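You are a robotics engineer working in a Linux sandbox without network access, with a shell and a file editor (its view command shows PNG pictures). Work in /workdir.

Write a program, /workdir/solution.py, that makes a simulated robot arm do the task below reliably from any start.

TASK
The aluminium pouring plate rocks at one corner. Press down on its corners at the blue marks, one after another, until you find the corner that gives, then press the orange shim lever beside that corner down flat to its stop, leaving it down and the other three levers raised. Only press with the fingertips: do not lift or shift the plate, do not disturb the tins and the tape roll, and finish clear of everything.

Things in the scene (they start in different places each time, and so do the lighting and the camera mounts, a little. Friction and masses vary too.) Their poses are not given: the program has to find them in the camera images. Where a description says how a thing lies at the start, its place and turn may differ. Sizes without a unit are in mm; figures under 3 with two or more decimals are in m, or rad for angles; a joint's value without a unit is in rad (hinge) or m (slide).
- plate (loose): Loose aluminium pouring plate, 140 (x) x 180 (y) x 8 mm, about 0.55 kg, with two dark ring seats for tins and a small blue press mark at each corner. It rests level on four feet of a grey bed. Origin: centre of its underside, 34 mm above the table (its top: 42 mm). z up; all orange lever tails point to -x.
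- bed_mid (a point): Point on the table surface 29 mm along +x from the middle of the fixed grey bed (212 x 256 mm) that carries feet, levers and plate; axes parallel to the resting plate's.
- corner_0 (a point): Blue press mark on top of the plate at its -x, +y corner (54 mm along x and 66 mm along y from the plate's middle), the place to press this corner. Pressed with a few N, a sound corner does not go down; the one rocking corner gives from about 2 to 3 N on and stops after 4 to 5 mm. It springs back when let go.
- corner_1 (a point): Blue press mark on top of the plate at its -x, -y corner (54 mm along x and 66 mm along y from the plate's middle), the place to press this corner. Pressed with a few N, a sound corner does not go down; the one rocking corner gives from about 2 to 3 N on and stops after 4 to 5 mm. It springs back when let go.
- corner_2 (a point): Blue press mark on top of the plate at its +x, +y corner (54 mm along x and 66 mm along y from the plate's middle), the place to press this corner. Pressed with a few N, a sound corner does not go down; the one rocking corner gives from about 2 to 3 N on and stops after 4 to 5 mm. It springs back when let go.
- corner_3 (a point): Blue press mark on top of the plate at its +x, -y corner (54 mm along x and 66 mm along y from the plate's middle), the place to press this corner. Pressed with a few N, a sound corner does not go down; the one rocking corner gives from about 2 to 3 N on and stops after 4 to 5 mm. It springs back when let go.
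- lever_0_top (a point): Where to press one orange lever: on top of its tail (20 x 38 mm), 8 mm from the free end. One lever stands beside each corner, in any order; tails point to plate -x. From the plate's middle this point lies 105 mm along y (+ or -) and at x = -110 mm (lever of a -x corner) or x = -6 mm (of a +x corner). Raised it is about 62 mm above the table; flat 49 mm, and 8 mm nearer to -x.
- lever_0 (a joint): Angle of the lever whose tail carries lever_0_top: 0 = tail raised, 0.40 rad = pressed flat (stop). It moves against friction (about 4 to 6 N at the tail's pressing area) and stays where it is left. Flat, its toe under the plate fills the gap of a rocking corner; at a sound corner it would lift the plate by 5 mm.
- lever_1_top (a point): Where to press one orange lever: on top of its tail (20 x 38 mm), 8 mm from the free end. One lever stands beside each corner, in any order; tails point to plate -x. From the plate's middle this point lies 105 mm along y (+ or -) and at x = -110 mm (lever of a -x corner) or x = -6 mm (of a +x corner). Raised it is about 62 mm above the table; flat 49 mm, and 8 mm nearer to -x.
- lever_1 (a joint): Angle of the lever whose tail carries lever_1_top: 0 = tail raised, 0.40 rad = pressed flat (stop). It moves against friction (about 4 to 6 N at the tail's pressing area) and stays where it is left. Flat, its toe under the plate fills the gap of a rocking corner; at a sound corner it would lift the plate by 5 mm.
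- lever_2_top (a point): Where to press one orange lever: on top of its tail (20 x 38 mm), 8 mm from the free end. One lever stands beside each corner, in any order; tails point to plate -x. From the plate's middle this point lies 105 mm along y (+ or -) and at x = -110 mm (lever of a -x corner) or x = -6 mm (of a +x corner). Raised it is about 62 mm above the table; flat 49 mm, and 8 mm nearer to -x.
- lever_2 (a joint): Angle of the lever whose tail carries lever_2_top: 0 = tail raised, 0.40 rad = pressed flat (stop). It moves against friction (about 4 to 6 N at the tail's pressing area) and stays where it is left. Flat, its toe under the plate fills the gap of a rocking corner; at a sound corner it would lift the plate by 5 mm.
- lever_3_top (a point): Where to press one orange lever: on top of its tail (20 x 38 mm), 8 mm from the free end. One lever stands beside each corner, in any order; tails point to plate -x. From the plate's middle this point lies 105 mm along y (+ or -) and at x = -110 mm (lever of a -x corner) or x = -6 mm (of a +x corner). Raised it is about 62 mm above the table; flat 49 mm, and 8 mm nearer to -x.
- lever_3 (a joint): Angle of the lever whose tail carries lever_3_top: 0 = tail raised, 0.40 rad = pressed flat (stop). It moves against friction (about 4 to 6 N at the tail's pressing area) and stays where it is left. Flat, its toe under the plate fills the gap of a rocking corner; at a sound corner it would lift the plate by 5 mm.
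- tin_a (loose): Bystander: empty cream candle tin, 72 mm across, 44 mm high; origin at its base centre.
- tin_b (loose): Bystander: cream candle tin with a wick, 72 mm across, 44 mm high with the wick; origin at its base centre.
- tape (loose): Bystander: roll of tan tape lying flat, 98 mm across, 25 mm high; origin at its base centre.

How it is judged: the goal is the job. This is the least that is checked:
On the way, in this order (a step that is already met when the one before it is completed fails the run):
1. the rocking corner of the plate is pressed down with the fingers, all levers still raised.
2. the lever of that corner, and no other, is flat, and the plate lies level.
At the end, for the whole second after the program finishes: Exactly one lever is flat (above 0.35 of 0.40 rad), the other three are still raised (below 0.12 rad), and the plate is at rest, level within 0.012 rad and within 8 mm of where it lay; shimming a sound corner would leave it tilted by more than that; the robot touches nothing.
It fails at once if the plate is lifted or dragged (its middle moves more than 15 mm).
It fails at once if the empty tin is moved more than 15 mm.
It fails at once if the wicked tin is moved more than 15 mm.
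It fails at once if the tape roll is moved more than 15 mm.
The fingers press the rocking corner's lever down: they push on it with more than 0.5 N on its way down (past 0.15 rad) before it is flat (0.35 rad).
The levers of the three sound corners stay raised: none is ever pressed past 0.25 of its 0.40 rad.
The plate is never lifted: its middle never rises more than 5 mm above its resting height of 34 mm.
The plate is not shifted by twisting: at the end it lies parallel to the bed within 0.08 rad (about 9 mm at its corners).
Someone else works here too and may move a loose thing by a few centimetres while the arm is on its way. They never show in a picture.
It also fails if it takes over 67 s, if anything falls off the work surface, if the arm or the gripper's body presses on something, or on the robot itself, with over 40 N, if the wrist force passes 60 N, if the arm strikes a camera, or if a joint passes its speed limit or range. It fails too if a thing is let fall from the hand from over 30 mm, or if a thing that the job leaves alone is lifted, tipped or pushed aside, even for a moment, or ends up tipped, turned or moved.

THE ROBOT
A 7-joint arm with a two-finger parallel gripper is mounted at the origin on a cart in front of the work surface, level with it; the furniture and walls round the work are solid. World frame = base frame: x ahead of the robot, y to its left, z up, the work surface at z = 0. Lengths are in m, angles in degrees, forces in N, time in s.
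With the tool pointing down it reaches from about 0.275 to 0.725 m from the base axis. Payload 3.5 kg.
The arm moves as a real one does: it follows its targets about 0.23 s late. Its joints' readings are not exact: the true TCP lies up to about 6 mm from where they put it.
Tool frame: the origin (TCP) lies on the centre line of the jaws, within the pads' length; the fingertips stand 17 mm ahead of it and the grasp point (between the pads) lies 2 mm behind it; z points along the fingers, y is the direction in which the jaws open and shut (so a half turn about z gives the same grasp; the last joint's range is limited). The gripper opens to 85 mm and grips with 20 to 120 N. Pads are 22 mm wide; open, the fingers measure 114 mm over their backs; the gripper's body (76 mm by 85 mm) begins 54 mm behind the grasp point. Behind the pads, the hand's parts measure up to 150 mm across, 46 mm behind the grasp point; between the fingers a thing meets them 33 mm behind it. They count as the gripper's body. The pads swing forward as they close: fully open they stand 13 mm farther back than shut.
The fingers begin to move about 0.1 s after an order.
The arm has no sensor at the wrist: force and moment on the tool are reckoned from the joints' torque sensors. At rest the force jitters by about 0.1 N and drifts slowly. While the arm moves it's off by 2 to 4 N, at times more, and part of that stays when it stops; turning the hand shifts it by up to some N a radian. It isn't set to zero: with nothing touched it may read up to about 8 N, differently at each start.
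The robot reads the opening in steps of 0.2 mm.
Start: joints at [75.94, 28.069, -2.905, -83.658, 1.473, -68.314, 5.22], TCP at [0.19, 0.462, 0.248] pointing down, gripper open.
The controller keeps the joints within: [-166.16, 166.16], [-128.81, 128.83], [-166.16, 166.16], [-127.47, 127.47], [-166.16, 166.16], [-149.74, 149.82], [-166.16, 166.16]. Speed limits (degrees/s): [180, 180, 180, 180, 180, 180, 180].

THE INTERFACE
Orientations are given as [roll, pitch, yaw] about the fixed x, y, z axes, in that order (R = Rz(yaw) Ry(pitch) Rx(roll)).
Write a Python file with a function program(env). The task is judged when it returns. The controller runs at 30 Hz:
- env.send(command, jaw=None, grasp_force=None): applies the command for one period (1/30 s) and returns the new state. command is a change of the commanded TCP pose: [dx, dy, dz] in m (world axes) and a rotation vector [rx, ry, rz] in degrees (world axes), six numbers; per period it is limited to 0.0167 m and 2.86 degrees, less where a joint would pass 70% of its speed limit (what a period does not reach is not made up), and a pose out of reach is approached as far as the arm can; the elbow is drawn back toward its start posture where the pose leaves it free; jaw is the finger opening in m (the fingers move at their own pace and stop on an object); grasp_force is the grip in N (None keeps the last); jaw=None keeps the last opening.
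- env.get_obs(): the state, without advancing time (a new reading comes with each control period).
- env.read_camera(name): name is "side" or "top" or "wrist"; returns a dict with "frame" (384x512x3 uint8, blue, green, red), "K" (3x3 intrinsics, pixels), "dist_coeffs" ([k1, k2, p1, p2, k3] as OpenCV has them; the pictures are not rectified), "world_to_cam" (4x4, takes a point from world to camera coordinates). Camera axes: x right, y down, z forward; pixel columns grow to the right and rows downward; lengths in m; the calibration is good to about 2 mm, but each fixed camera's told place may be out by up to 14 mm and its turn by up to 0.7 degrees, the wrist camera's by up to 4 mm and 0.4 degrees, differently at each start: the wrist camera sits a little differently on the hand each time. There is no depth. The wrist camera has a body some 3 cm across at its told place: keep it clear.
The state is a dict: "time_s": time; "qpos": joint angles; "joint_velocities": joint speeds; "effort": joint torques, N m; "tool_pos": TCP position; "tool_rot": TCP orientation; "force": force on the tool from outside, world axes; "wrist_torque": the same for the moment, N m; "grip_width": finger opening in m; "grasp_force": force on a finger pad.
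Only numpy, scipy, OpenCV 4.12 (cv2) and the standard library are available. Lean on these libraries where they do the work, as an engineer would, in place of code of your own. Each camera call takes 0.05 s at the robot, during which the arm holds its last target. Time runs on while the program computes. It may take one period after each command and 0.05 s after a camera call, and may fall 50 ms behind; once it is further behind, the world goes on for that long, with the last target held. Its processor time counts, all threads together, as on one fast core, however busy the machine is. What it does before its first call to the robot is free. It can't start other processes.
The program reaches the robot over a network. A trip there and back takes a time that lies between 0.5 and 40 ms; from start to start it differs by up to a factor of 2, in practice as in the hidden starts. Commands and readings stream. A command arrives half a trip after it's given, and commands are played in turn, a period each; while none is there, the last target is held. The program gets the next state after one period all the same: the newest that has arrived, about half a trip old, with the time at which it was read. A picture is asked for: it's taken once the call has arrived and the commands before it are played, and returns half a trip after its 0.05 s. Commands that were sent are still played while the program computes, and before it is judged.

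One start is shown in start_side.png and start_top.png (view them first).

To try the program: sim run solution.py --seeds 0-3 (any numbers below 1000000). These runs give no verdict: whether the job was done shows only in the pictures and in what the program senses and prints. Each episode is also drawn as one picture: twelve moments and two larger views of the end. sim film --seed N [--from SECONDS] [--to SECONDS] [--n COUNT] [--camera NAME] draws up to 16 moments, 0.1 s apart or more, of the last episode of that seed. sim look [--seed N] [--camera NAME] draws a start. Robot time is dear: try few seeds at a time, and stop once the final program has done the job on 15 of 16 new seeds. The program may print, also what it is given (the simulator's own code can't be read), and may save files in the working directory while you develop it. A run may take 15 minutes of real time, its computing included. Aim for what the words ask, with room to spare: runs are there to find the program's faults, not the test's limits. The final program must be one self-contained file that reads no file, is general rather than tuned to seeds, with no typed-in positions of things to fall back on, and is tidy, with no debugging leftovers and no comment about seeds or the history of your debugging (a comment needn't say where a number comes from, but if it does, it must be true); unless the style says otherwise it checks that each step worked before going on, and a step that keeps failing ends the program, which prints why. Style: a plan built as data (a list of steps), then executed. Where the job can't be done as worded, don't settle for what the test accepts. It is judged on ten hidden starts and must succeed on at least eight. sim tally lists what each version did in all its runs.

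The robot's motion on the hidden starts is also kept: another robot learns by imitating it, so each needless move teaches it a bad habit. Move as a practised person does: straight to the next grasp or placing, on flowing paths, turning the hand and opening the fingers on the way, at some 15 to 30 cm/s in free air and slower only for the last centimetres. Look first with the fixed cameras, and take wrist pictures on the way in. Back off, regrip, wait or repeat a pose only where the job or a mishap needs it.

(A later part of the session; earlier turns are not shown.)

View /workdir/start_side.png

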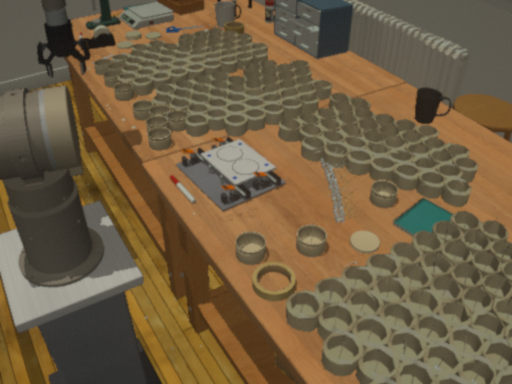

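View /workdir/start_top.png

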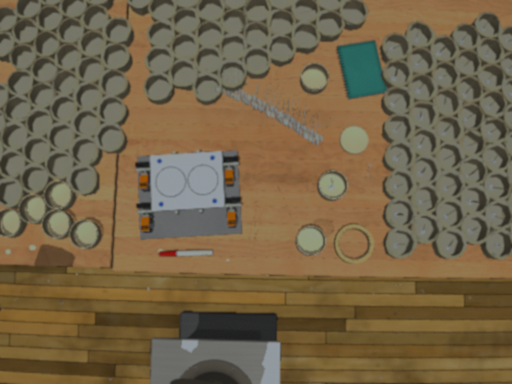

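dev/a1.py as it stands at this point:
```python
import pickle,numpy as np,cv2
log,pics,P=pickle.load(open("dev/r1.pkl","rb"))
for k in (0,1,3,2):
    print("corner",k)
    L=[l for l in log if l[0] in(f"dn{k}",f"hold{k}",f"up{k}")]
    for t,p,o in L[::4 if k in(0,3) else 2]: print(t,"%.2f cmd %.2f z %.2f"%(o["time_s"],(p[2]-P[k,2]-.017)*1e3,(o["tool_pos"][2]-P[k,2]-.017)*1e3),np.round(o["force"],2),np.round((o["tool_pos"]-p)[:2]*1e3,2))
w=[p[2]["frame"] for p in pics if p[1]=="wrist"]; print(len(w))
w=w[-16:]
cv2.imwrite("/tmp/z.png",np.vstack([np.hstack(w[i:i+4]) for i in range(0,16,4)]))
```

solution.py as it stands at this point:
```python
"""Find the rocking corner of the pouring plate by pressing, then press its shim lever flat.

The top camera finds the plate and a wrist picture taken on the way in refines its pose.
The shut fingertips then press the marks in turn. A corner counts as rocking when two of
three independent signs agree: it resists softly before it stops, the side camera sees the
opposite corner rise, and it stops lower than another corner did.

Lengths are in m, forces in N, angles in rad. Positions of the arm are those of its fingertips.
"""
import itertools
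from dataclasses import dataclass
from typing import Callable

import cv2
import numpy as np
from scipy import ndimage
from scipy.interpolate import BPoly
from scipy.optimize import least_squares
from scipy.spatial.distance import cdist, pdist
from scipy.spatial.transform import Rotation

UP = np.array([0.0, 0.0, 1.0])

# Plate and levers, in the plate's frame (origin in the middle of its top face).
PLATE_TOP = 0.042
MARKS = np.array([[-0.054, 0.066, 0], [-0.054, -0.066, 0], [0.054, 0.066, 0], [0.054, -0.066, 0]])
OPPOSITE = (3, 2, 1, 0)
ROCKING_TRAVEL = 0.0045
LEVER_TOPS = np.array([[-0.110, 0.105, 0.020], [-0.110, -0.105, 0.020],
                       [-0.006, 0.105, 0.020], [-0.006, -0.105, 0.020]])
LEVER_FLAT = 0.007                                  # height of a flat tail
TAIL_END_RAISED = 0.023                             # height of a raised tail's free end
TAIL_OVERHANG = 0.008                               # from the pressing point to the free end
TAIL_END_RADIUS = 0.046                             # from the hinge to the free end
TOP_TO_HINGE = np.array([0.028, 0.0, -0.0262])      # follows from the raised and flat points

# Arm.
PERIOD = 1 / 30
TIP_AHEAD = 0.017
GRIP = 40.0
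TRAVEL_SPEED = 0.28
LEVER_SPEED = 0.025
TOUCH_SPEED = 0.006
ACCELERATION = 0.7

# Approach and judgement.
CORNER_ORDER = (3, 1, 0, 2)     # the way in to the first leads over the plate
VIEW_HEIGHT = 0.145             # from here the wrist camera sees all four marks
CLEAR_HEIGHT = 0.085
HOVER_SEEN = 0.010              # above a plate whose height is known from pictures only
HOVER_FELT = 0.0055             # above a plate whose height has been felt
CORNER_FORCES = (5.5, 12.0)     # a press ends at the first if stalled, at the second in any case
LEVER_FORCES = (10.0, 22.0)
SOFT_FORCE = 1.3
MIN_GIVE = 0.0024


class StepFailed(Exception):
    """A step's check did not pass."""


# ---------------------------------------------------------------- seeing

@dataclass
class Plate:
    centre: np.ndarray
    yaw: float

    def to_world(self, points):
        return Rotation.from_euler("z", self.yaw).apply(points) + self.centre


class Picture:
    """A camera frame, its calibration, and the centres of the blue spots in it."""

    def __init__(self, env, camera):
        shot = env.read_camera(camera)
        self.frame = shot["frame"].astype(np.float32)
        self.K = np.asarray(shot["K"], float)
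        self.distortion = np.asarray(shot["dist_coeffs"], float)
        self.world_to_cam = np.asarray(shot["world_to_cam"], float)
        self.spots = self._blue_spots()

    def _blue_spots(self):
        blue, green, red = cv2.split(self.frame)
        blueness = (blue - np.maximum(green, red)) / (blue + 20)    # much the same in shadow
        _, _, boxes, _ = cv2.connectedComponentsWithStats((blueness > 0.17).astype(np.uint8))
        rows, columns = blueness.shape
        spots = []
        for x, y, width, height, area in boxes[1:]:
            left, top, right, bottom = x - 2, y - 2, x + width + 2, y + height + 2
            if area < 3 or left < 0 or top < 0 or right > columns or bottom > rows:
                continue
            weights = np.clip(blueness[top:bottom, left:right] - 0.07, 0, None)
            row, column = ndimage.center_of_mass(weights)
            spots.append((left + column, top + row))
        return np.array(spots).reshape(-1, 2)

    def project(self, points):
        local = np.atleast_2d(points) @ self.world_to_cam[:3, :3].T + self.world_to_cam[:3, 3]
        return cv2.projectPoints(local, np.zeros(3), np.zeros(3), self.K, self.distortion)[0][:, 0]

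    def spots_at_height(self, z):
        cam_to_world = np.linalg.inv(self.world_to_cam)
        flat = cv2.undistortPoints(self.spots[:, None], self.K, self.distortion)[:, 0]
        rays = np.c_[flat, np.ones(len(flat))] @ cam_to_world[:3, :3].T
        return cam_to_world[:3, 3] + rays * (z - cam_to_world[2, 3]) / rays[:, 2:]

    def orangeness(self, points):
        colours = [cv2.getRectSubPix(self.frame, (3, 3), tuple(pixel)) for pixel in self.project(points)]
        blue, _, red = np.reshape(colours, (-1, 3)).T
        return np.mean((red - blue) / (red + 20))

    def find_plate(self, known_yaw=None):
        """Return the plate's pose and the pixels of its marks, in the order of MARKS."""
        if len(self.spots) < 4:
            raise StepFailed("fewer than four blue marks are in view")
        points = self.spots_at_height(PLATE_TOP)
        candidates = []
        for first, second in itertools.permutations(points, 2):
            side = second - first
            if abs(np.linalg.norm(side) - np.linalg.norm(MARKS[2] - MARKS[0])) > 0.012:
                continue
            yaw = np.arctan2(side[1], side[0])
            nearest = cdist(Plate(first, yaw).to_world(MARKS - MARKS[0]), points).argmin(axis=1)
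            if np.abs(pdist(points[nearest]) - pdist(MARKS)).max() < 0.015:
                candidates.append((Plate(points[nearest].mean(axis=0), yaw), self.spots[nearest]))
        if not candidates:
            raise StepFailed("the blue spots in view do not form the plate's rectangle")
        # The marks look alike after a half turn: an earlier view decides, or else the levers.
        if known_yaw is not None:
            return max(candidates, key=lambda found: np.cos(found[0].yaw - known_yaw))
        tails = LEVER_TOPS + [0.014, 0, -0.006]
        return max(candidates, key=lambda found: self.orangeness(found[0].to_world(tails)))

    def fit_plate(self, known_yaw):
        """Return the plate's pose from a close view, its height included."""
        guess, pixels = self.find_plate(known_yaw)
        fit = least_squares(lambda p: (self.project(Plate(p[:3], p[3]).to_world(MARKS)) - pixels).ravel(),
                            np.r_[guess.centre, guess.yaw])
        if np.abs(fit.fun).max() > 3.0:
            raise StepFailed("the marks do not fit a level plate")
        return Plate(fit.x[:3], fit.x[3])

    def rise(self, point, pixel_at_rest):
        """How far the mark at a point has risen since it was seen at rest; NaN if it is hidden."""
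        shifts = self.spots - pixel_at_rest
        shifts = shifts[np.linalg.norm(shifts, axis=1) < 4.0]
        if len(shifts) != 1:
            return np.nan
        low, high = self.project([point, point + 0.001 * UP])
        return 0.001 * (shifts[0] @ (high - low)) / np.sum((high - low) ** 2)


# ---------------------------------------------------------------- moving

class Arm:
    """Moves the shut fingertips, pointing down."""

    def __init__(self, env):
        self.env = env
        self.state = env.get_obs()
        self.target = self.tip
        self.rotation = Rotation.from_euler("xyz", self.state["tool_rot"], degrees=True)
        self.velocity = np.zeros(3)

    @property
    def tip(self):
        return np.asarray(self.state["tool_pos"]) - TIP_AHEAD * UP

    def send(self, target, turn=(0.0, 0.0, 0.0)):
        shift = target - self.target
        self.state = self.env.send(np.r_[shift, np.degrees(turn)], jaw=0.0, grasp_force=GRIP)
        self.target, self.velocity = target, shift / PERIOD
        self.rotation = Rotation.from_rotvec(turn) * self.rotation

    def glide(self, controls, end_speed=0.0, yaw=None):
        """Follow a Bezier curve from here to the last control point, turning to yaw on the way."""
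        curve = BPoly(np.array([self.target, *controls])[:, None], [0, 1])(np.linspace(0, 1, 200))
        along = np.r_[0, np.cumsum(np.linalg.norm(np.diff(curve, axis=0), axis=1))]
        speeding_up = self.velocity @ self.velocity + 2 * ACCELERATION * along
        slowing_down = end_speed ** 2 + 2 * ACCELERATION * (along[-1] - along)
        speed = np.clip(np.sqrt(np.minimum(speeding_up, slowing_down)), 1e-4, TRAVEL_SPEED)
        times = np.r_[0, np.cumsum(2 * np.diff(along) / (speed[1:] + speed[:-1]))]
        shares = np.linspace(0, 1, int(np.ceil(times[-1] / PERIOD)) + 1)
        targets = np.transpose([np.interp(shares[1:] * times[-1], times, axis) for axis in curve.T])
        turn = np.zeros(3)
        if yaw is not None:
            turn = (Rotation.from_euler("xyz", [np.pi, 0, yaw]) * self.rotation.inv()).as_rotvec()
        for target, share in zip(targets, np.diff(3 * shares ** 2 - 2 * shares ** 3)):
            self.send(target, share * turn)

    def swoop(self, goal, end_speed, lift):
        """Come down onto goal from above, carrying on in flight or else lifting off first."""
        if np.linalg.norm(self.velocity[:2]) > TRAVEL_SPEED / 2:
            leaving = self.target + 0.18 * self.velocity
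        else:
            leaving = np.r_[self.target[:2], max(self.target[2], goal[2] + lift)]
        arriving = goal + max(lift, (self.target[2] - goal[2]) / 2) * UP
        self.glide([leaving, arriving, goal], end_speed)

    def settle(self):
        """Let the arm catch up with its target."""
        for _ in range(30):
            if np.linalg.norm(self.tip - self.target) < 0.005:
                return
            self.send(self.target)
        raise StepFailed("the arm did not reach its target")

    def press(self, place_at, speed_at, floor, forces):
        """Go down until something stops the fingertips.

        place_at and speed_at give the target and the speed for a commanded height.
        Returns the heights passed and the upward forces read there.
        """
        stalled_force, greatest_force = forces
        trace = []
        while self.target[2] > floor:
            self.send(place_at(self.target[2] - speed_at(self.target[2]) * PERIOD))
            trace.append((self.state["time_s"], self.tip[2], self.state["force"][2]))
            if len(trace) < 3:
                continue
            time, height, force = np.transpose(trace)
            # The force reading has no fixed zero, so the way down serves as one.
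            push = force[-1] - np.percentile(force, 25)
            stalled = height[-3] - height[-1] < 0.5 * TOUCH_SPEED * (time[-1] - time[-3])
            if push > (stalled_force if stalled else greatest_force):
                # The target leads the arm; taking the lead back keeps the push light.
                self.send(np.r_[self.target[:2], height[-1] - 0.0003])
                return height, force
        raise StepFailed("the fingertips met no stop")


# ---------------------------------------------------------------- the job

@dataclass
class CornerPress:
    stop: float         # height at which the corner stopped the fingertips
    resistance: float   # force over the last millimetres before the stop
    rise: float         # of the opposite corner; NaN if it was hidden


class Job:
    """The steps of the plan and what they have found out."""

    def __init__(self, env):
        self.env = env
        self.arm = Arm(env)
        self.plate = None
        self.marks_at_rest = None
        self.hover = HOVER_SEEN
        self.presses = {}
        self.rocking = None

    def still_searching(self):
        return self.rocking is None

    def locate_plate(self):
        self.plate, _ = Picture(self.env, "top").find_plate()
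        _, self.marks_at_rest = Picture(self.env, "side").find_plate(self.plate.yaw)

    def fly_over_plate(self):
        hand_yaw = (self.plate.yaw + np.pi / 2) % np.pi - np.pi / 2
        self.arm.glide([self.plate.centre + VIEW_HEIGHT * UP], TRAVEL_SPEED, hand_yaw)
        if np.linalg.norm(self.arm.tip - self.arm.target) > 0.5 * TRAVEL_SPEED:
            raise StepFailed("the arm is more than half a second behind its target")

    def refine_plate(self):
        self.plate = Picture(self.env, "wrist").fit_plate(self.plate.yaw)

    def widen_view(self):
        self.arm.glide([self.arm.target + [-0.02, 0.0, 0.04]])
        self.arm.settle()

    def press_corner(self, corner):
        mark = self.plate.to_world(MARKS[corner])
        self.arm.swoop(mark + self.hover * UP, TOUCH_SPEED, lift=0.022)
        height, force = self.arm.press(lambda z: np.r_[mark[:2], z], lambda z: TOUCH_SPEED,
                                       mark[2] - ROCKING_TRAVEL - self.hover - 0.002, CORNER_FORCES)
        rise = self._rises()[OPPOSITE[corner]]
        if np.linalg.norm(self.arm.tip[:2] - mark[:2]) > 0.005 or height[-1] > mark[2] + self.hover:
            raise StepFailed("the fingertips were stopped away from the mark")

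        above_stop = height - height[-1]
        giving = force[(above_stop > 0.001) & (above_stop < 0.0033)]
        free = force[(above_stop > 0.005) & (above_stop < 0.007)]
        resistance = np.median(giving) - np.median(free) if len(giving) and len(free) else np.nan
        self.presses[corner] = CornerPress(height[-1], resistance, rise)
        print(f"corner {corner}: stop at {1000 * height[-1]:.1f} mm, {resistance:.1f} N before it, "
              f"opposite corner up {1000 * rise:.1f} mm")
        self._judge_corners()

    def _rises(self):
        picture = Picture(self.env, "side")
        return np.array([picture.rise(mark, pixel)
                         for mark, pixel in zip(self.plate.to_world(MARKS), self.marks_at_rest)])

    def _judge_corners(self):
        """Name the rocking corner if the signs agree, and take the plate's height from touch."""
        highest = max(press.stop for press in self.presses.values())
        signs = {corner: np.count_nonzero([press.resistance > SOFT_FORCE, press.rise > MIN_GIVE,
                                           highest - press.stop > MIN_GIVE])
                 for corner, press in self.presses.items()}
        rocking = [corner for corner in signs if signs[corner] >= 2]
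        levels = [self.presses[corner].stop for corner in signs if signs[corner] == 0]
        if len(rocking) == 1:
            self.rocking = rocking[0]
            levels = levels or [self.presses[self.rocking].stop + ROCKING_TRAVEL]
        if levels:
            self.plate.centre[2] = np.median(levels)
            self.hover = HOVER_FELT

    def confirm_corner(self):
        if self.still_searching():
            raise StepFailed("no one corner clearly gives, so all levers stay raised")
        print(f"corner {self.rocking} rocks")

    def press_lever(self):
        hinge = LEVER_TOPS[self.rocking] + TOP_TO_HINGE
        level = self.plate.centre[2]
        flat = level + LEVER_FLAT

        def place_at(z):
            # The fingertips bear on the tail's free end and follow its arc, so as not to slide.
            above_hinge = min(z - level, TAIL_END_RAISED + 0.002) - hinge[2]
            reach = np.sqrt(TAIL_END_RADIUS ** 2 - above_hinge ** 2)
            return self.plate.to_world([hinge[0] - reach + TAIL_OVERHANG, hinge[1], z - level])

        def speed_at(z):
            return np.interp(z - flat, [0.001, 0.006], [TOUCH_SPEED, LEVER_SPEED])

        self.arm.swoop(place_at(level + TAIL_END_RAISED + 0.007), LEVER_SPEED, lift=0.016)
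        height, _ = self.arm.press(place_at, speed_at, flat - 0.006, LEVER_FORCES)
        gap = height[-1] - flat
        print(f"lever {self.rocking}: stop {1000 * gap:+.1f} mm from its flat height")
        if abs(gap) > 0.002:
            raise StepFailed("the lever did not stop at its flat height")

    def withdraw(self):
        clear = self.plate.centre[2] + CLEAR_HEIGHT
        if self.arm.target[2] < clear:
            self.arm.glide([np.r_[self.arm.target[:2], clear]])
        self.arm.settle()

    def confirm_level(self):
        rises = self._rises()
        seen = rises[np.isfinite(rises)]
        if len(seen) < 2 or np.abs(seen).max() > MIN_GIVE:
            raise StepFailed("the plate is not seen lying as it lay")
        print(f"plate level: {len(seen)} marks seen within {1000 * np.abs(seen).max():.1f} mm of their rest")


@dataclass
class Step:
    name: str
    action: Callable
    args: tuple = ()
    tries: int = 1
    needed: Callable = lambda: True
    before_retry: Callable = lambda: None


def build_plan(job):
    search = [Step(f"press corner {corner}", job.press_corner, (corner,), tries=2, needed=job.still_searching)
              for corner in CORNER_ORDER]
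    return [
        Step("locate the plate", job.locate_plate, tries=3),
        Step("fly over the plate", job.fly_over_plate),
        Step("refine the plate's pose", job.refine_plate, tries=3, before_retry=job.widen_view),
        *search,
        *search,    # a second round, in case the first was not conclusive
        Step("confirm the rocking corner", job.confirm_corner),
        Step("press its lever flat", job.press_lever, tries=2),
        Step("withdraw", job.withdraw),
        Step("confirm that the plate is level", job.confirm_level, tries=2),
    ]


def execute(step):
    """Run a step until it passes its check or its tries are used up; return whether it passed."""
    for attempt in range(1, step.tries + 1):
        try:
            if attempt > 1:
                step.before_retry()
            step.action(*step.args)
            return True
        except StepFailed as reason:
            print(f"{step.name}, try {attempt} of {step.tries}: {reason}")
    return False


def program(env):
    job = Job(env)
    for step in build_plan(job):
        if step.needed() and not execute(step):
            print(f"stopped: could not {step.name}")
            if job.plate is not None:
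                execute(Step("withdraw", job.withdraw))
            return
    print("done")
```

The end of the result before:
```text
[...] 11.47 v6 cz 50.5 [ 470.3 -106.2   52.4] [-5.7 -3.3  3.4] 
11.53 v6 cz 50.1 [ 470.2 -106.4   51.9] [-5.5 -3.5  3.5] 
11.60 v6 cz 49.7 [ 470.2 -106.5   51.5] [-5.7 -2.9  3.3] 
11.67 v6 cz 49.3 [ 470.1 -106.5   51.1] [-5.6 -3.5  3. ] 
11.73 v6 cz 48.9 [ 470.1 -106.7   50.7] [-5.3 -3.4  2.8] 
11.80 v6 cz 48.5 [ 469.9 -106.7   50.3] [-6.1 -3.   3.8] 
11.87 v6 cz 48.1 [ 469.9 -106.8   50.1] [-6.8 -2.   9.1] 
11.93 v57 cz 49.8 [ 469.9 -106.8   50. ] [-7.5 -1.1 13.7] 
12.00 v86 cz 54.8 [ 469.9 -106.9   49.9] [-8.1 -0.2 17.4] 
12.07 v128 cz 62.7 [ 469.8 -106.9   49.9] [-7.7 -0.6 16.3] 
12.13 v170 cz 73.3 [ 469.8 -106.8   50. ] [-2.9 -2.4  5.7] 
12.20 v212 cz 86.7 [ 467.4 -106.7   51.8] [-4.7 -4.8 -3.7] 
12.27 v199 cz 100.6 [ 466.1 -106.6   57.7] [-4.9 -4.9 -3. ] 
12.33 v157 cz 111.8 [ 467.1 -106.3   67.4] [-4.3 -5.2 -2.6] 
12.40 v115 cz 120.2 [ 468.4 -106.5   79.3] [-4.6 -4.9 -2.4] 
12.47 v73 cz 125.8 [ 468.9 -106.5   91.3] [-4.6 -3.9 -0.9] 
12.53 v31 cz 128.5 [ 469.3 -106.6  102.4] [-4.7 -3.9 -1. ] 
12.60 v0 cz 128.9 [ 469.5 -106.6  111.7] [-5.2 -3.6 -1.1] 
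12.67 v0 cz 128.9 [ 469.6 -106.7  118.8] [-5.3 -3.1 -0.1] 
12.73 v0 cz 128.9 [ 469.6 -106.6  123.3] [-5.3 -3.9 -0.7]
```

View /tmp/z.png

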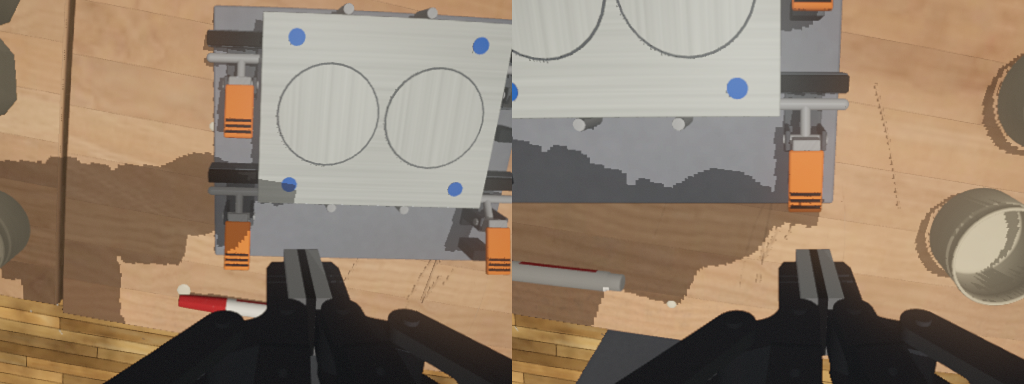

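```bash
cd /workdir; python3 - <<'E'
s=open("solution.py").read()
def rep(a,b):
    global s
    assert s.count(a)==1,a
    s=s.replace(a,b)
rep("""A corner counts as rocking when two of
three independent signs agree: it resists softly before it stops, the side camera sees the
opposite corner rise, and it stops lower than another corner did.""",
"""A corner counts as rocking on two or more
of these signs: it resists softly before it stops, the side camera sees the opposite corner
rise, it stops lower than another corner did (one sign for each such corner).""")
rep("(above_stop > 0.001) & (above_stop < 0.0033)","(above_stop > 0.0018) & (above_stop < 0.0034)")
rep("(above_stop > 0.005) & (above_stop < 0.007)","(above_stop > 0.0048) & (above_stop < 0.0062)")
rep("SOFT_FORCE = 1.3","SOFT_FORCE = 1.5")
rep("VIEW_HEIGHT = 0.145","VIEW_HEIGHT = 0.155")
rep("""        self.arm.glide([self.plate.centre + VIEW_HEIGHT * UP], TRAVEL_SPEED, hand_yaw)
""","""        # The hand trails its target, so the target goes a little past the plate's middle.
        beyond = self.plate.to_world(0.12 * MARKS[CORNER_ORDER[0]])
        self.arm.glide([beyond + VIEW_HEIGHT * UP], TRAVEL_SPEED, hand_yaw)
""")
a=s.index("        highest = max(press.stop"); b=s.index("        if len(rocking) == 1:")
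s=s[:a]+"""        stops = np.array([press.stop for press in self.presses.values()])
        rocking, levels = [], []
        for corner, press in self.presses.items():
            signs = np.count_nonzero([press.resistance > SOFT_FORCE, press.rise > MIN_GIVE,
                                      *(stops - press.stop > MIN_GIVE)])
            if signs >= 2:
                rocking.append(corner)
            elif signs == 0 or press.rise < MIN_GIVE / 2:
                levels.append(press.stop)
"""+s[b:]
open("solution.py","w").write(s)
E
sim run solution.py --seeds 100-105
```

```text
seed 100: ran (15.31 s)
  peaks (forces smoothed over 0.04 s; joint_speed as a share of its limit): {'wrist_N': 17.29, 'joint_speed': 0.29}
  printed:
    corner 3: stop at 43.8 mm, 0.6 N before it, opposite corner up 0.0 mm
    corner 1: stop at 43.5 mm, -0.5 N before it, opposite corner up -0.0 mm
    corner 0: stop at 39.6 mm, 2.6 N before it, opposite corner up 4.4 mm
    corner 0 rocks
    lever 0: stop -0.3 mm from its flat height
    plate level: 4 marks seen within 0.1 mm of their rest
    done
seed 101: ran (13.36 s)
  peaks (forces smoothed over 0.04 s; joint_speed as a share of its limit): {'wrist_N': 18.92, 'joint_speed': 0.29}
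  printed:
    corner 3: stop at 43.8 mm, 0.7 N before it, opposite corner up 0.2 mm
    corner 1: stop at 39.3 mm, 3.9 N before it, opposite corner up nan mm
    corner 1 rocks
    lever 1: stop -0.7 mm from its flat height
    plate level: 4 marks seen within 0.1 mm of their rest
    done
seed 102: ran (14.76 s)
  peaks (forces smoothed over 0.04 s; joint_speed as a share of its limit): {'wrist_N': 20.22, 'joint_speed': 0.27}
  printed:
    corner 3: stop at 43.7 mm, 0.4 N before it, opposite corner up -0.0 mm
    corner 1: stop at 43.4 mm, -0.0 N before it, opposite corner up 0.8 mm
    corner 0: stop at 39.4 mm, 2.4 N before it, opposite corner up 5.0 mm
    corner 0 rocks
    lever 0: stop -0.5 mm from its flat height
    plate level: 4 marks seen within 0.1 mm of their rest
    done
seed 103: ran (17.45 s)
  peaks (forces smoothed over 0.04 s; joint_speed as a share of its limit): {'wrist_N': 17.51, 'joint_speed': 0.27}
  printed:
    corner 3: stop at 43.7 mm, -0.7 N before it, opposite corner up 0.0 mm
    corner 1: stop at 43.4 mm, 0.4 N before it, opposite corner up nan mm
    corner 0: stop at 43.4 mm, -1.2 N before it, opposite corner up -0.0 mm
    corner 2: stop at 39.7 mm, 2.9 N before it, opposite corner up 5.1 mm
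    corner 2 rocks
    lever 2: stop -0.1 mm from its flat height
    plate level: 4 marks seen within 0.1 mm of their rest
    done
seed 104: ran (17.71 s)
  peaks (forces smoothed over 0.04 s; joint_speed as a share of its limit): {'wrist_N': 16.98, 'joint_speed': 0.28}
  printed:
    corner 3: stop at 43.8 mm, 0.2 N before it, opposite corner up -0.2 mm
    corner 1: stop at 43.5 mm, -0.2 N before it, opposite corner up nan mm
    corner 0: stop at 43.5 mm, -0.5 N before it, opposite corner up 0.0 mm
    corner 2: stop at 39.6 mm, 3.4 N before it, opposite corner up 4.9 mm
    corner 2 rocks
    lever 2: stop -0.0 mm from its flat height
    plate level: 4 marks seen within 0.1 mm of their rest
    done
seed 105: ran (12.92 s)
  peaks (forces smoothed over 0.04 s; joint_speed as a share of its limit): {'wrist_N': 18.47, 'joint_speed': 0.28}
  printed:
    corner 3: stop at 43.8 mm, 0.3 N before it, opposite corner up -0.2 mm
    corner 1: stop at 39.4 mm, 3.2 N before it, opposite corner up nan mm
    corner 1 rocks
    lever 1: stop -0.7 mm from its flat height
    plate level: 4 marks seen within 0.0 mm of their rest
    done
seed 100 drawn, picture: /workdir/pics/film_10_100.png
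seed 101 drawn, picture: /workdir/pics/film_10_101.png
seed 102 drawn, picture: /workdir/pics/film_10_102.png
seed 103 drawn, picture: /workdir/pics/film_10_103.png
seed 104 drawn, picture: /workdir/pics/film_10_104.png
seed 105 drawn, picture: /workdir/pics/film_10_105.png
6 run
```

```bash
cd /workdir; sim film --seed 103 --from 12.2 --to 16.2 --n 12 --camera wrist | tee /tmp/o; cp $(grep -o '/workdir.*png' /tmp/o) /tmp/z.png
```

View /tmp/z.png

View /workdir/pics/film_10_103.png

```text
picture: /workdir/pics/part_0_103.png
```

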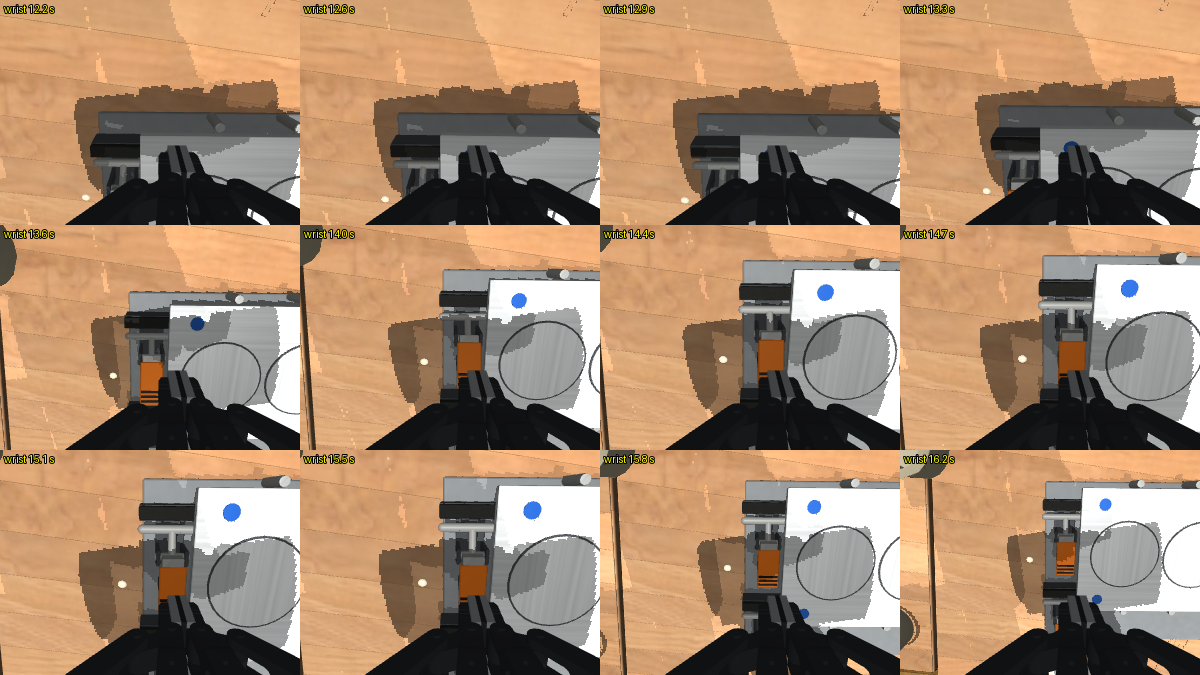

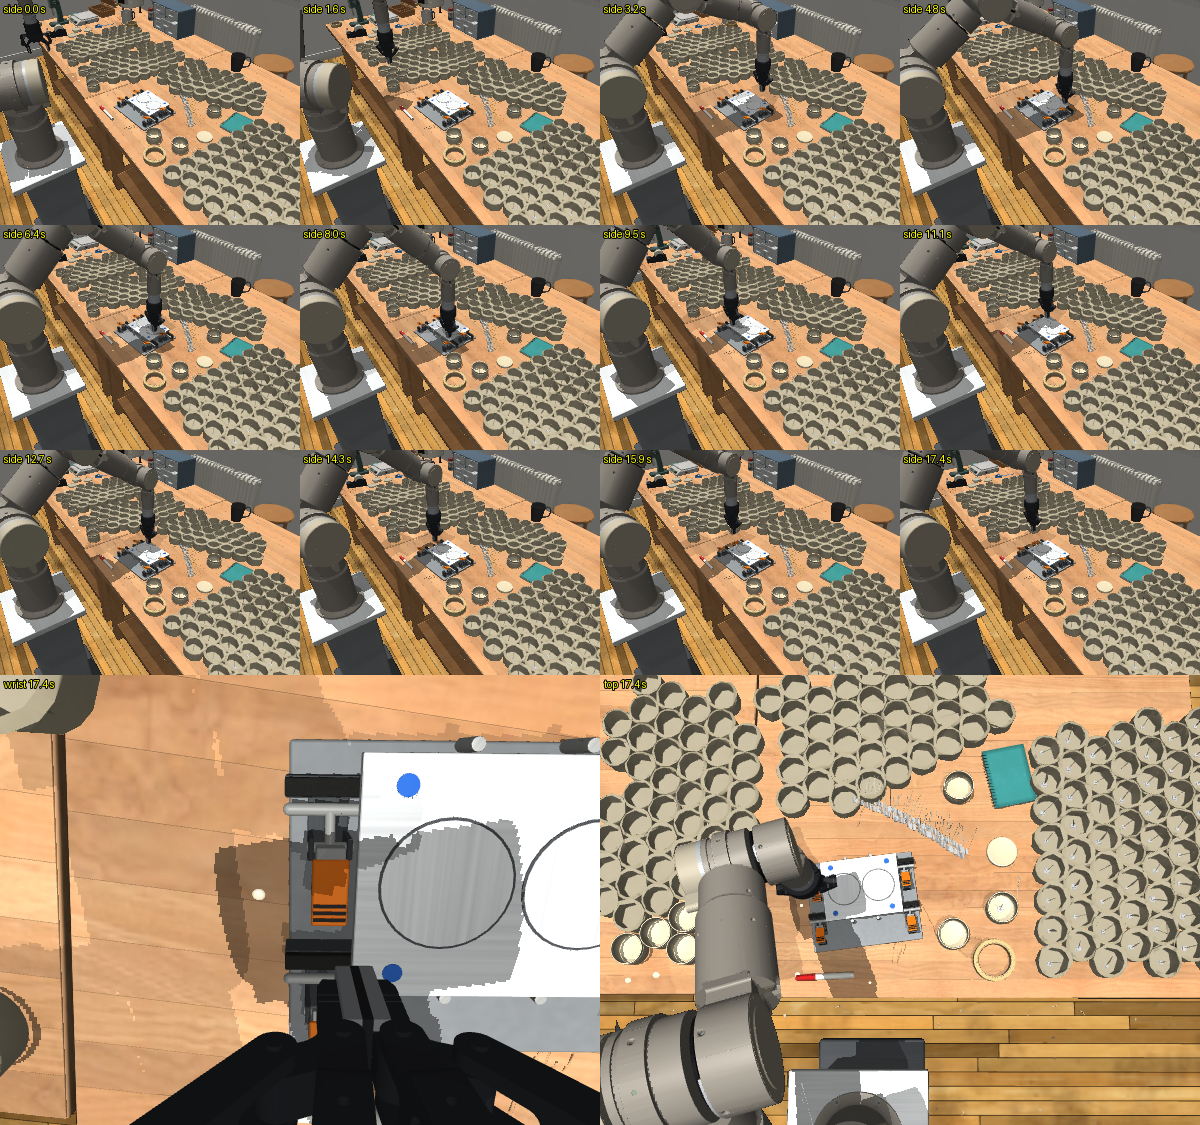

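```bash
cd /workdir; for s in $(seq 200 219) 103; do for c in side top; do echo $s $c $(sim look --seed $s --camera $c | grep -o '/workdir.*png'); done; done > /tmp/looks; python3 - <<'E'
import pickle,cv2,numpy as np,solution as S
o,d=pickle.load(open("dev/s0.pkl","rb"))
class E:
    def __init__(s,c): s.c=c
    def read_camera(s,n): return s.c
for l in open("/tmp/looks"):
    s,n,f=l.split(); p=S.Picture(E({**d[n],"frame":cv2.imread(f)}),n)
    try: pl,px=p.find_plate()
    except S.StepFailed as e: print(s,n,"FAIL",e); continue
    b,g,r=cv2.split(p.frame); B=(b-np.maximum(g,r))/(b+20)
    third=[np.sort(B[y-3:y+4,x-3:x+4].ravel())[-3] for x,y in np.round(px).astype(int)]
    T=S.LEVER_TOPS+[.014,0,-.006]
    print(s,n,np.round(pl.centre[:2],3),"yaw %.2f third-px %.2f orange margin %.2f"%(pl.yaw,min(third),p.orangeness(pl.to_world(T))-p.orangeness(S.Plate(pl.centre,pl.yaw+np.pi).to_world(T))))
E
```

```text
200 side [ 0.573 -0.   ] yaw -0.21 third-px 0.21 orange margin 0.24
200 top [0.598 0.081] yaw -0.15 third-px 0.38 orange margin 0.24
201 side [ 0.535 -0.044] yaw 0.01 third-px 0.23 orange margin 0.21
201 top [0.554 0.005] yaw -0.00 third-px 0.36 orange margin 0.27
202 side [ 0.547 -0.063] yaw -0.03 third-px 0.26 orange margin 0.26
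202 top [ 0.564 -0.007] yaw 0.04 third-px 0.31 orange margin 0.25
203 side [ 0.536 -0.026] yaw -0.14 third-px 0.21 orange margin 0.20
203 top [0.575 0.03 ] yaw -0.11 third-px 0.36 orange margin 0.25
204 side [ 0.539 -0.036] yaw -0.14 third-px 0.26 orange margin 0.25
204 top [0.569 0.013] yaw -0.10 third-px 0.38 orange margin 0.25
205 side FAIL the blue spots in view do not form the plate's rectangle
205 top [0.57  0.018] yaw -0.11 third-px 0.33 orange margin 0.25
206 side FAIL fewer than four blue marks are in view
206 top [0.602 0.094] yaw -0.06 third-px 0.32 orange margin 0.28
207 side [ 0.531 -0.028] yaw -0.01 third-px 0.21 orange margin 0.28
207 top [0.551 0.004] yaw 0.03 third-px 0.34 orange margin 0.27
208 side [0.503 0.057] yaw -0.01 third-px 0.23 orange margin 0.23
208 top [0.569 0.062] yaw 0.00 third-px 0.34 orange margin 0.27
209 side [0.603 0.019] yaw -0.23 third-px 0.22 orange margin 0.27
209 top [0.604 0.04 ] yaw -0.18 third-px 0.35 orange margin 0.28
210 side [0.546 0.031] yaw -0.00 third-px 0.18 orange margin 0.21
210 top [0.589 0.072] yaw 0.05 third-px 0.33 orange margin 0.22
211 side [0.534 0.014] yaw -0.02 third-px 0.25 orange margin 0.22
211 top [0.577 0.087] yaw 0.05 third-px 0.40 orange margin 0.28
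212 side [0.545 0.028] yaw -0.26 third-px 0.17 orange margin 0.21
212 top [0.587 0.032] yaw -0.18 third-px 0.32 orange margin 0.25
213 side [ 0.566 -0.003] yaw 0.01 third-px 0.22 orange margin 0.21
213 top [0.632 0.049] yaw 0.06 third-px 0.32 orange margin 0.28
214 side [0.537 0.014] yaw 0.13 third-px 0.20 orange margin 0.15
214 top [0.56  0.018] yaw 0.16 third-px 0.33 orange margin 0.23
215 side FAIL the blue spots in view do not form the plate's rectangle
215 top [0.634 0.07 ] yaw 0.11 third-px 0.31 orange margin 0.26
216 side [0.568 0.031] yaw 0.05 third-px 0.17 orange margin 0.23
216 top [0.616 0.024] yaw 0.09 third-px 0.34 orange margin 0.27
217 side [0.564 0.017] yaw 0.04 third-px 0.18 orange margin 0.21
217 top [0.623 0.058] yaw 0.06 third-px 0.36 orange margin 0.27
218 side FAIL the blue spots in view do not form the plate's rectangle
218 top [0.598 0.078] yaw 0.06 third-px 0.37 orange margin 0.26
219 side [0.542 0.025] yaw 0.18 third-px 0.22 orange margin 0.23
219 top [0.593 0.08 ] yaw 0.18 third-px 0.31 orange margin 0.26
103 side [0.565 0.012] yaw 0.12 third-px 0.23 orange margin 0.24
103 top [0.567 0.021] yaw 0.12 third-px 0.35 orange margin 0.26
```

```bash
cd /workdir; python3 - <<'E'
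import pickle,cv2,numpy as np
tiles=[]
for l in open("/tmp/looks"):
    s,n,f=l.split()
    if n!="side": continue
    im=cv2.imread(f)[110:230,170:330]; b,g,r=cv2.split(im.astype(np.float32)); B=(b-np.maximum(g,r))/(b+20)
    k,L,st,ce=cv2.connectedComponentsWithStats((B>.11).astype(np.uint8))
    print(s,sorted([(round(float(B[L==i].max()),2),int(st[i,4])) for i in range(1,k) if st[i,4]>=2],reverse=True)[:8])
    if s in("205","206","215","218"): tiles.append(cv2.resize(np.vstack([im,cv2.cvtColor(np.clip(B*800,0,255).astype(np.uint8),cv2.COLOR_GRAY2BGR)]),None,fx=3,fy=3,interpolation=0))
cv2.imwrite("/tmp/z.png",np.hstack(tiles))
E
```

View /tmp/z.png

```text
200 [(0.35, 11), (0.34, 8), (0.32, 10), (0.31, 10)]
201 [(0.34, 10), (0.32, 9), (0.31, 9), (0.29, 10)]
202 [(0.37, 16), (0.36, 13), (0.35, 13), (0.31, 14)]
203 [(0.35, 12), (0.32, 11), (0.31, 9), (0.3, 10)]
204 [(0.39, 16), (0.37, 16), (0.35, 12), (0.34, 12)]
205 [(0.31, 10), (0.3, 10), (0.28, 9), (0.25, 8)]
206 [(0.27, 5), (0.25, 6), (0.24, 5), (0.21, 3)]
207 [(0.33, 12), (0.31, 11), (0.29, 8), (0.28, 11)]
208 [(0.35, 13), (0.35, 11), (0.32, 10), (0.3, 6)]
209 [(0.32, 11), (0.32, 11), (0.3, 10), (0.28, 6)]
210 [(0.31, 9), (0.28, 6), (0.28, 5), (0.27, 6)]
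211 [(0.34, 13), (0.33, 11), (0.32, 12), (0.29, 10)]
212 [(0.31, 10), (0.29, 10), (0.27, 8), (0.27, 8)]
213 [(0.33, 12), (0.31, 11), (0.31, 10), (0.3, 10)]
214 [(0.33, 11), (0.31, 10), (0.3, 8), (0.28, 9)]
215 [(0.27, 6), (0.25, 6), (0.2, 6), (0.16, 5)]
216 [(0.32, 9), (0.28, 10), (0.27, 8), (0.26, 7)]
217 [(0.32, 10), (0.31, 8), (0.29, 6), (0.27, 5)]
218 [(0.32, 10), (0.31, 10), (0.28, 8), (0.27, 7)]
219 [(0.32, 10), (0.32, 10), (0.3, 9), (0.28, 6)]
103 [(0.37, 12), (0.33, 11), (0.32, 10), (0.31, 10)]
```

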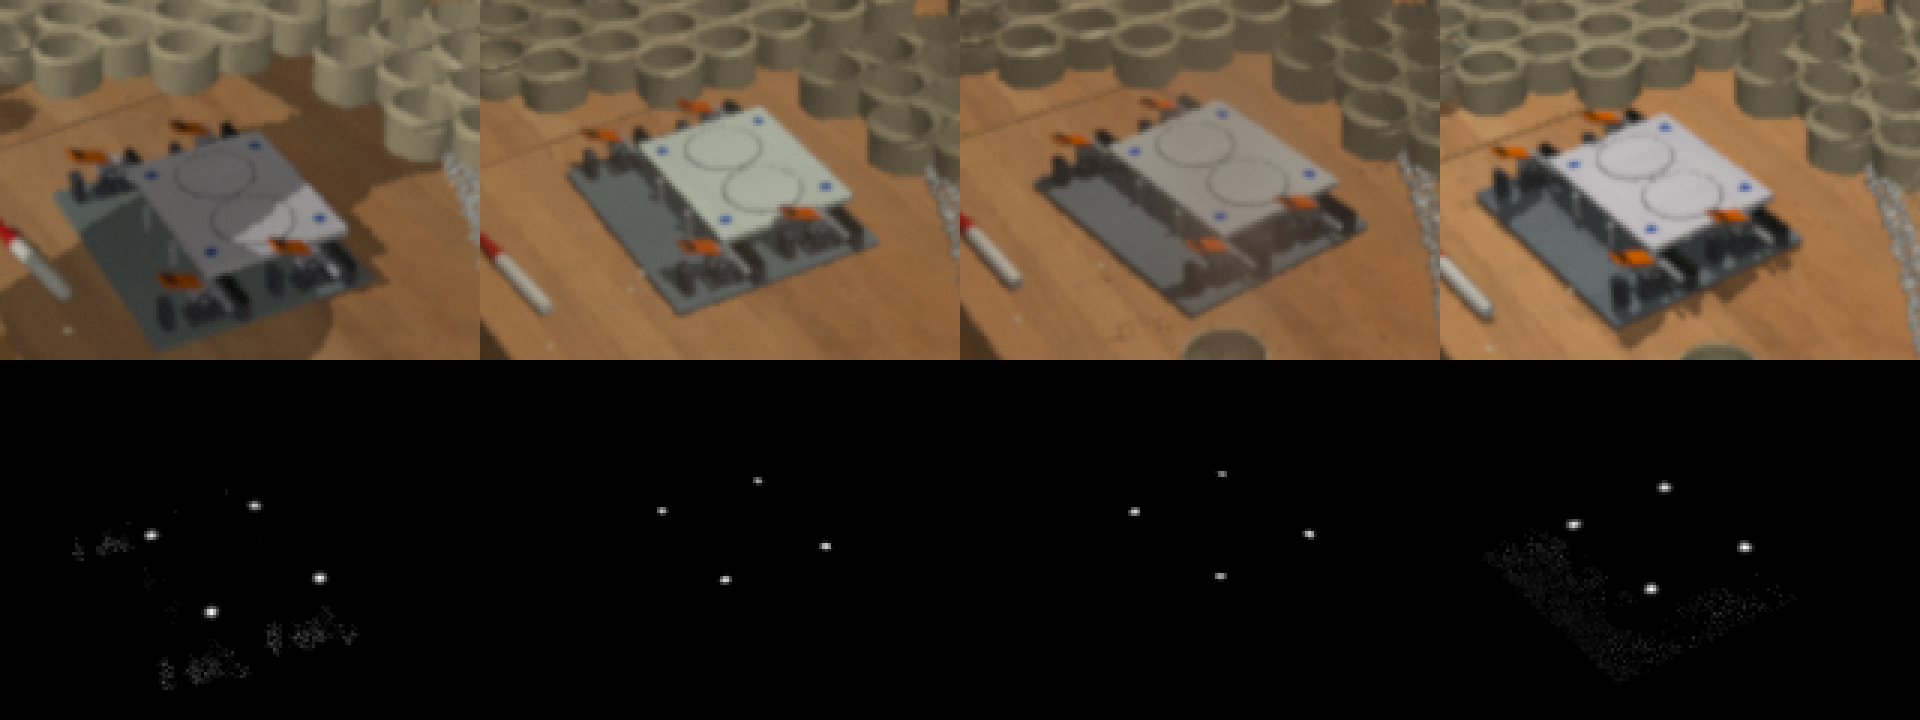

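```bash
cd /workdir; python3 - <<'E'
s=open("solution.py").read()
def rep(a,b):
    global s
    assert s.count(a)==1,a
    s=s.replace(a,b)
rep("self._blue_spots()","self._blue_spots(SURROUND[camera])")
rep("def _blue_spots(self):","def _blue_spots(self, surround):")
rep("""        _, _, boxes, _ = cv2.connectedComponentsWithStats((blueness > 0.17).astype(np.uint8))
""","""        # Taking off the surround's blueness cancels colour casts and glare.
        levels = np.clip(255 * (blueness + 0.1), 0, 255).astype(np.uint8)
        contrast = cv2.subtract(levels, cv2.medianBlur(levels, surround)) / np.float32(255)
        _, _, boxes, _ = cv2.connectedComponentsWithStats(np.uint8((contrast > 0.14) & (blueness > 0.06)))
""")
rep("np.clip(blueness[top:bottom, left:right] - 0.07, 0, None)","np.clip(contrast[top:bottom, left:right] - 0.06, 0, None)")
rep("""# Arm.
""","""# Cameras: width in pixels of a patch that is well larger than a mark.
SURROUND = {"top": 11, "side": 9, "wrist": 45}

# Arm.
""")
rep("""        self.marks_at_rest = None
""","""        self.marks_at_rest = np.full((len(MARKS), 2), np.nan)    # pixels in the side camera
""")
a=s.index("        self.plate, _ = Picture"); b=s.index("    def fly_over_plate")
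s=s[:a]+'''        """Either fixed camera will do; the top one, which comes last, is preferred."""
        for camera in ("side", "top"):
            try:
                self.plate, pixels = Picture(self.env, camera).find_plate()
            except StepFailed as reason:
                print(f"{camera} camera: {reason}")
                continue
            if camera == "side":
                self.marks_at_rest = pixels
        if self.plate is None:
            raise StepFailed("neither fixed camera shows the plate")

'''+s[b:]
rep("""        for first, second in itertools.permutations(points, 2):
            side = second - first
            if abs(np.linalg.norm(side) - np.linalg.norm(MARKS[2] - MARKS[0])) > 0.012:
                continue
""","""        short_sides = np.abs(cdist(points, points) - np.linalg.norm(MARKS[2] - MARKS[0])) < 0.015
        for first, second in points[np.argwhere(short_sides)]:
            side = second - first
""")
rep("import itertools\n","")
rep("""            if np.abs(pdist(points[nearest]) - pdist(MARKS)).max() < 0.015:
                candidates.append((Plate(points[nearest].mean(axis=0), yaw), self.spots[nearest]))
        if not candidates:
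""","""            scales = pdist(points[nearest]) / pdist(MARKS)
            matches.append((np.ptp(scales), Plate(points[nearest].mean(axis=0), yaw), self.spots[nearest]))
        least_misfit = min([0.08, *(match[0] for match in matches)])
        candidates = [match[1:] for match in matches if np.isclose(match[0], least_misfit)]
        if not candidates:
""")
rep("        candidates = []\n","        matches = []\n")
rep("The top camera finds the plate","The fixed cameras find the plate")
open("solution.py","w").write(s)
E
python3 - <<'E'
import pickle,cv2,time,glob,numpy as np,solution as S
from scipy.spatial.distance import pdist
cv2.setNumThreads(1)
o,d=pickle.load(open("dev/s0.pkl","rb"))
class E:
    def __init__(s,c): s.c=c
    def read_camera(s,n): return s.c
for l in open("/tmp/looks"):
    s,n,f=l.split(); im=cv2.imread(f); t=time.time(); p=S.Picture(E({**d[n],"frame":im}),n)
    try: pl,px=p.find_plate()
    except S.StepFailed as e: print(s,n,"FAIL",e); continue
    t=time.time()-t; k=len(p.spots); p.spots=px; sc=pdist(p.spots_at_height(.042))/pdist(S.MARKS)
    print(s,n,k,np.round(pl.centre[:2],3),"yaw %.2f scale %.2f misfit %.3f  %.0f ms"%(pl.yaw,sc.mean(),np.ptp(sc),t*1e3))
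log,pics,P=pickle.load(open("dev/r1.pkl","rb"))
sd=[(t,S.Picture(E(c),n)) for t,n,c,o in pics if n=="side"]; pl,px=sd[0][1].find_plate()
for t,p in sd: print(t,np.round([1e3*p.rise(P[k],px[k]) for k in range(4)],1),p.rise(P[0],np.full(2,np.nan)))
for f in glob.glob("dev/log*"):
    c=[p[2] for p in pickle.load(open(f,"rb"))[1] if p[0]=="wrist"][0]; t=time.time(); p=S.Picture(E(c),"wrist"); print(len(p.spots),p.fit_plate(0),time.time()-t)
E
```

```text
200 side 6 [ 0.573 -0.   ] yaw -0.21 scale 0.94 misfit 0.044  34 ms
200 top 4 [0.598 0.081] yaw -0.15 scale 1.00 misfit 0.003  28 ms
201 side 5 [ 0.535 -0.044] yaw 0.01 scale 0.97 misfit 0.026  27 ms
201 top 4 [0.554 0.005] yaw -0.00 scale 0.97 misfit 0.009  27 ms
202 side 7 [ 0.547 -0.063] yaw -0.03 scale 0.99 misfit 0.035  25 ms
202 top 4 [ 0.564 -0.007] yaw 0.04 scale 1.00 misfit 0.004  25 ms
203 side 8 [ 0.537 -0.026] yaw -0.14 scale 0.98 misfit 0.022  24 ms
203 top 4 [0.575 0.03 ] yaw -0.11 scale 1.00 misfit 0.006  24 ms
204 side 10 [ 0.539 -0.035] yaw -0.13 scale 0.96 misfit 0.020  24 ms
204 top 4 [0.569 0.013] yaw -0.10 scale 0.99 misfit 0.004  24 ms
205 side 7 [ 0.538 -0.009] yaw -0.15 scale 0.99 misfit 0.017  23 ms
205 top 6 [0.57  0.018] yaw -0.11 scale 1.00 misfit 0.005  24 ms
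206 side 5 [0.584 0.013] yaw -0.11 scale 0.97 misfit 0.014  17 ms
206 top 4 [0.602 0.094] yaw -0.06 scale 0.98 misfit 0.004  18 ms
207 side 6 [ 0.531 -0.028] yaw -0.01 scale 0.98 misfit 0.031  17 ms
207 top 4 [0.551 0.004] yaw 0.03 scale 0.98 misfit 0.006  18 ms
208 side 6 [0.503 0.057] yaw -0.01 scale 0.99 misfit 0.048  17 ms
208 top 4 [0.569 0.062] yaw 0.00 scale 0.99 misfit 0.004  18 ms
209 side 5 [0.603 0.019] yaw -0.23 scale 0.97 misfit 0.036  17 ms
209 top 4 [0.604 0.04 ] yaw -0.18 scale 1.00 misfit 0.008  17 ms
210 side 8 [0.546 0.031] yaw 0.00 scale 0.98 misfit 0.025  17 ms
210 top 4 [0.589 0.072] yaw 0.05 scale 0.99 misfit 0.003  17 ms
211 side 6 [0.534 0.014] yaw -0.02 scale 0.95 misfit 0.044  17 ms
211 top 6 [0.577 0.087] yaw 0.05 scale 0.98 misfit 0.004  18 ms
212 side 5 [0.545 0.028] yaw -0.26 scale 0.99 misfit 0.054  16 ms
212 top 4 [0.587 0.032] yaw -0.18 scale 0.98 misfit 0.004  17 ms
213 side 6 [ 0.567 -0.002] yaw 0.02 scale 0.96 misfit 0.048  17 ms
213 top 4 [0.632 0.049] yaw 0.06 scale 1.00 misfit 0.005  18 ms
214 side 5 [0.537 0.014] yaw 0.13 scale 1.00 misfit 0.048  16 ms
214 top 4 [0.56  0.018] yaw 0.16 scale 1.00 misfit 0.004  17 ms
215 side 6 [0.588 0.021] yaw 0.05 scale 0.99 misfit 0.050  16 ms
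215 top 4 [0.634 0.07 ] yaw 0.11 scale 1.01 misfit 0.001  17 ms
216 side 5 [0.568 0.031] yaw 0.05 scale 1.00 misfit 0.050  16 ms
216 top 4 [0.616 0.024] yaw 0.09 scale 0.98 misfit 0.007  18 ms
217 side 5 [0.564 0.017] yaw 0.04 scale 0.98 misfit 0.011  17 ms
217 top 4 [0.623 0.058] yaw 0.06 scale 0.99 misfit 0.004  18 ms
218 side 6 [0.544 0.027] yaw 0.03 scale 0.97 misfit 0.010  17 ms
218 top 4 [0.598 0.078] yaw 0.06 scale 0.98 misfit 0.004  18 ms
219 side 5 [0.542 0.025] yaw 0.18 scale 0.97 misfit 0.013  17 ms
219 top 4 [0.593 0.08 ] yaw 0.18 scale 0.99 misfit 0.008  18 ms
103 side 13 [0.565 0.012] yaw 0.12 scale 1.02 misfit 0.019  24 ms
103 top 4 [0.567 0.021] yaw 0.12 scale 0.99 misfit 0.003  18 ms
 [0. 0. 0. 0.] nan
go0 [ 0.1  0.  -0.  -0.1] nan
hold0 [ nan -0.5  0.4 -0. ] nan
go1 [ 0.  -0.1 -0.  -0.1] nan
hold1 [-0.7  nan  4.2  0.4] nan
go3 [ 0.  -0.1 -0.  -0.1] nan
hold3 [ 0. -0. -0. nan] nan
go2 [-0.6 -0.  -0.1 -0.1] nan
hold2 [-0.4  0.4  nan -0.2] nan
11 Plate(centre=array([ 0.53855946, -0.06972759,  0.04525649]), yaw=np.float64(-0.1784335431723332)) 0.04054617881774902
Traceback (most recent call last):
  File "<stdin>", line 18, in <module>
_pickle.UnpicklingError: invalid load key, '"'.
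```

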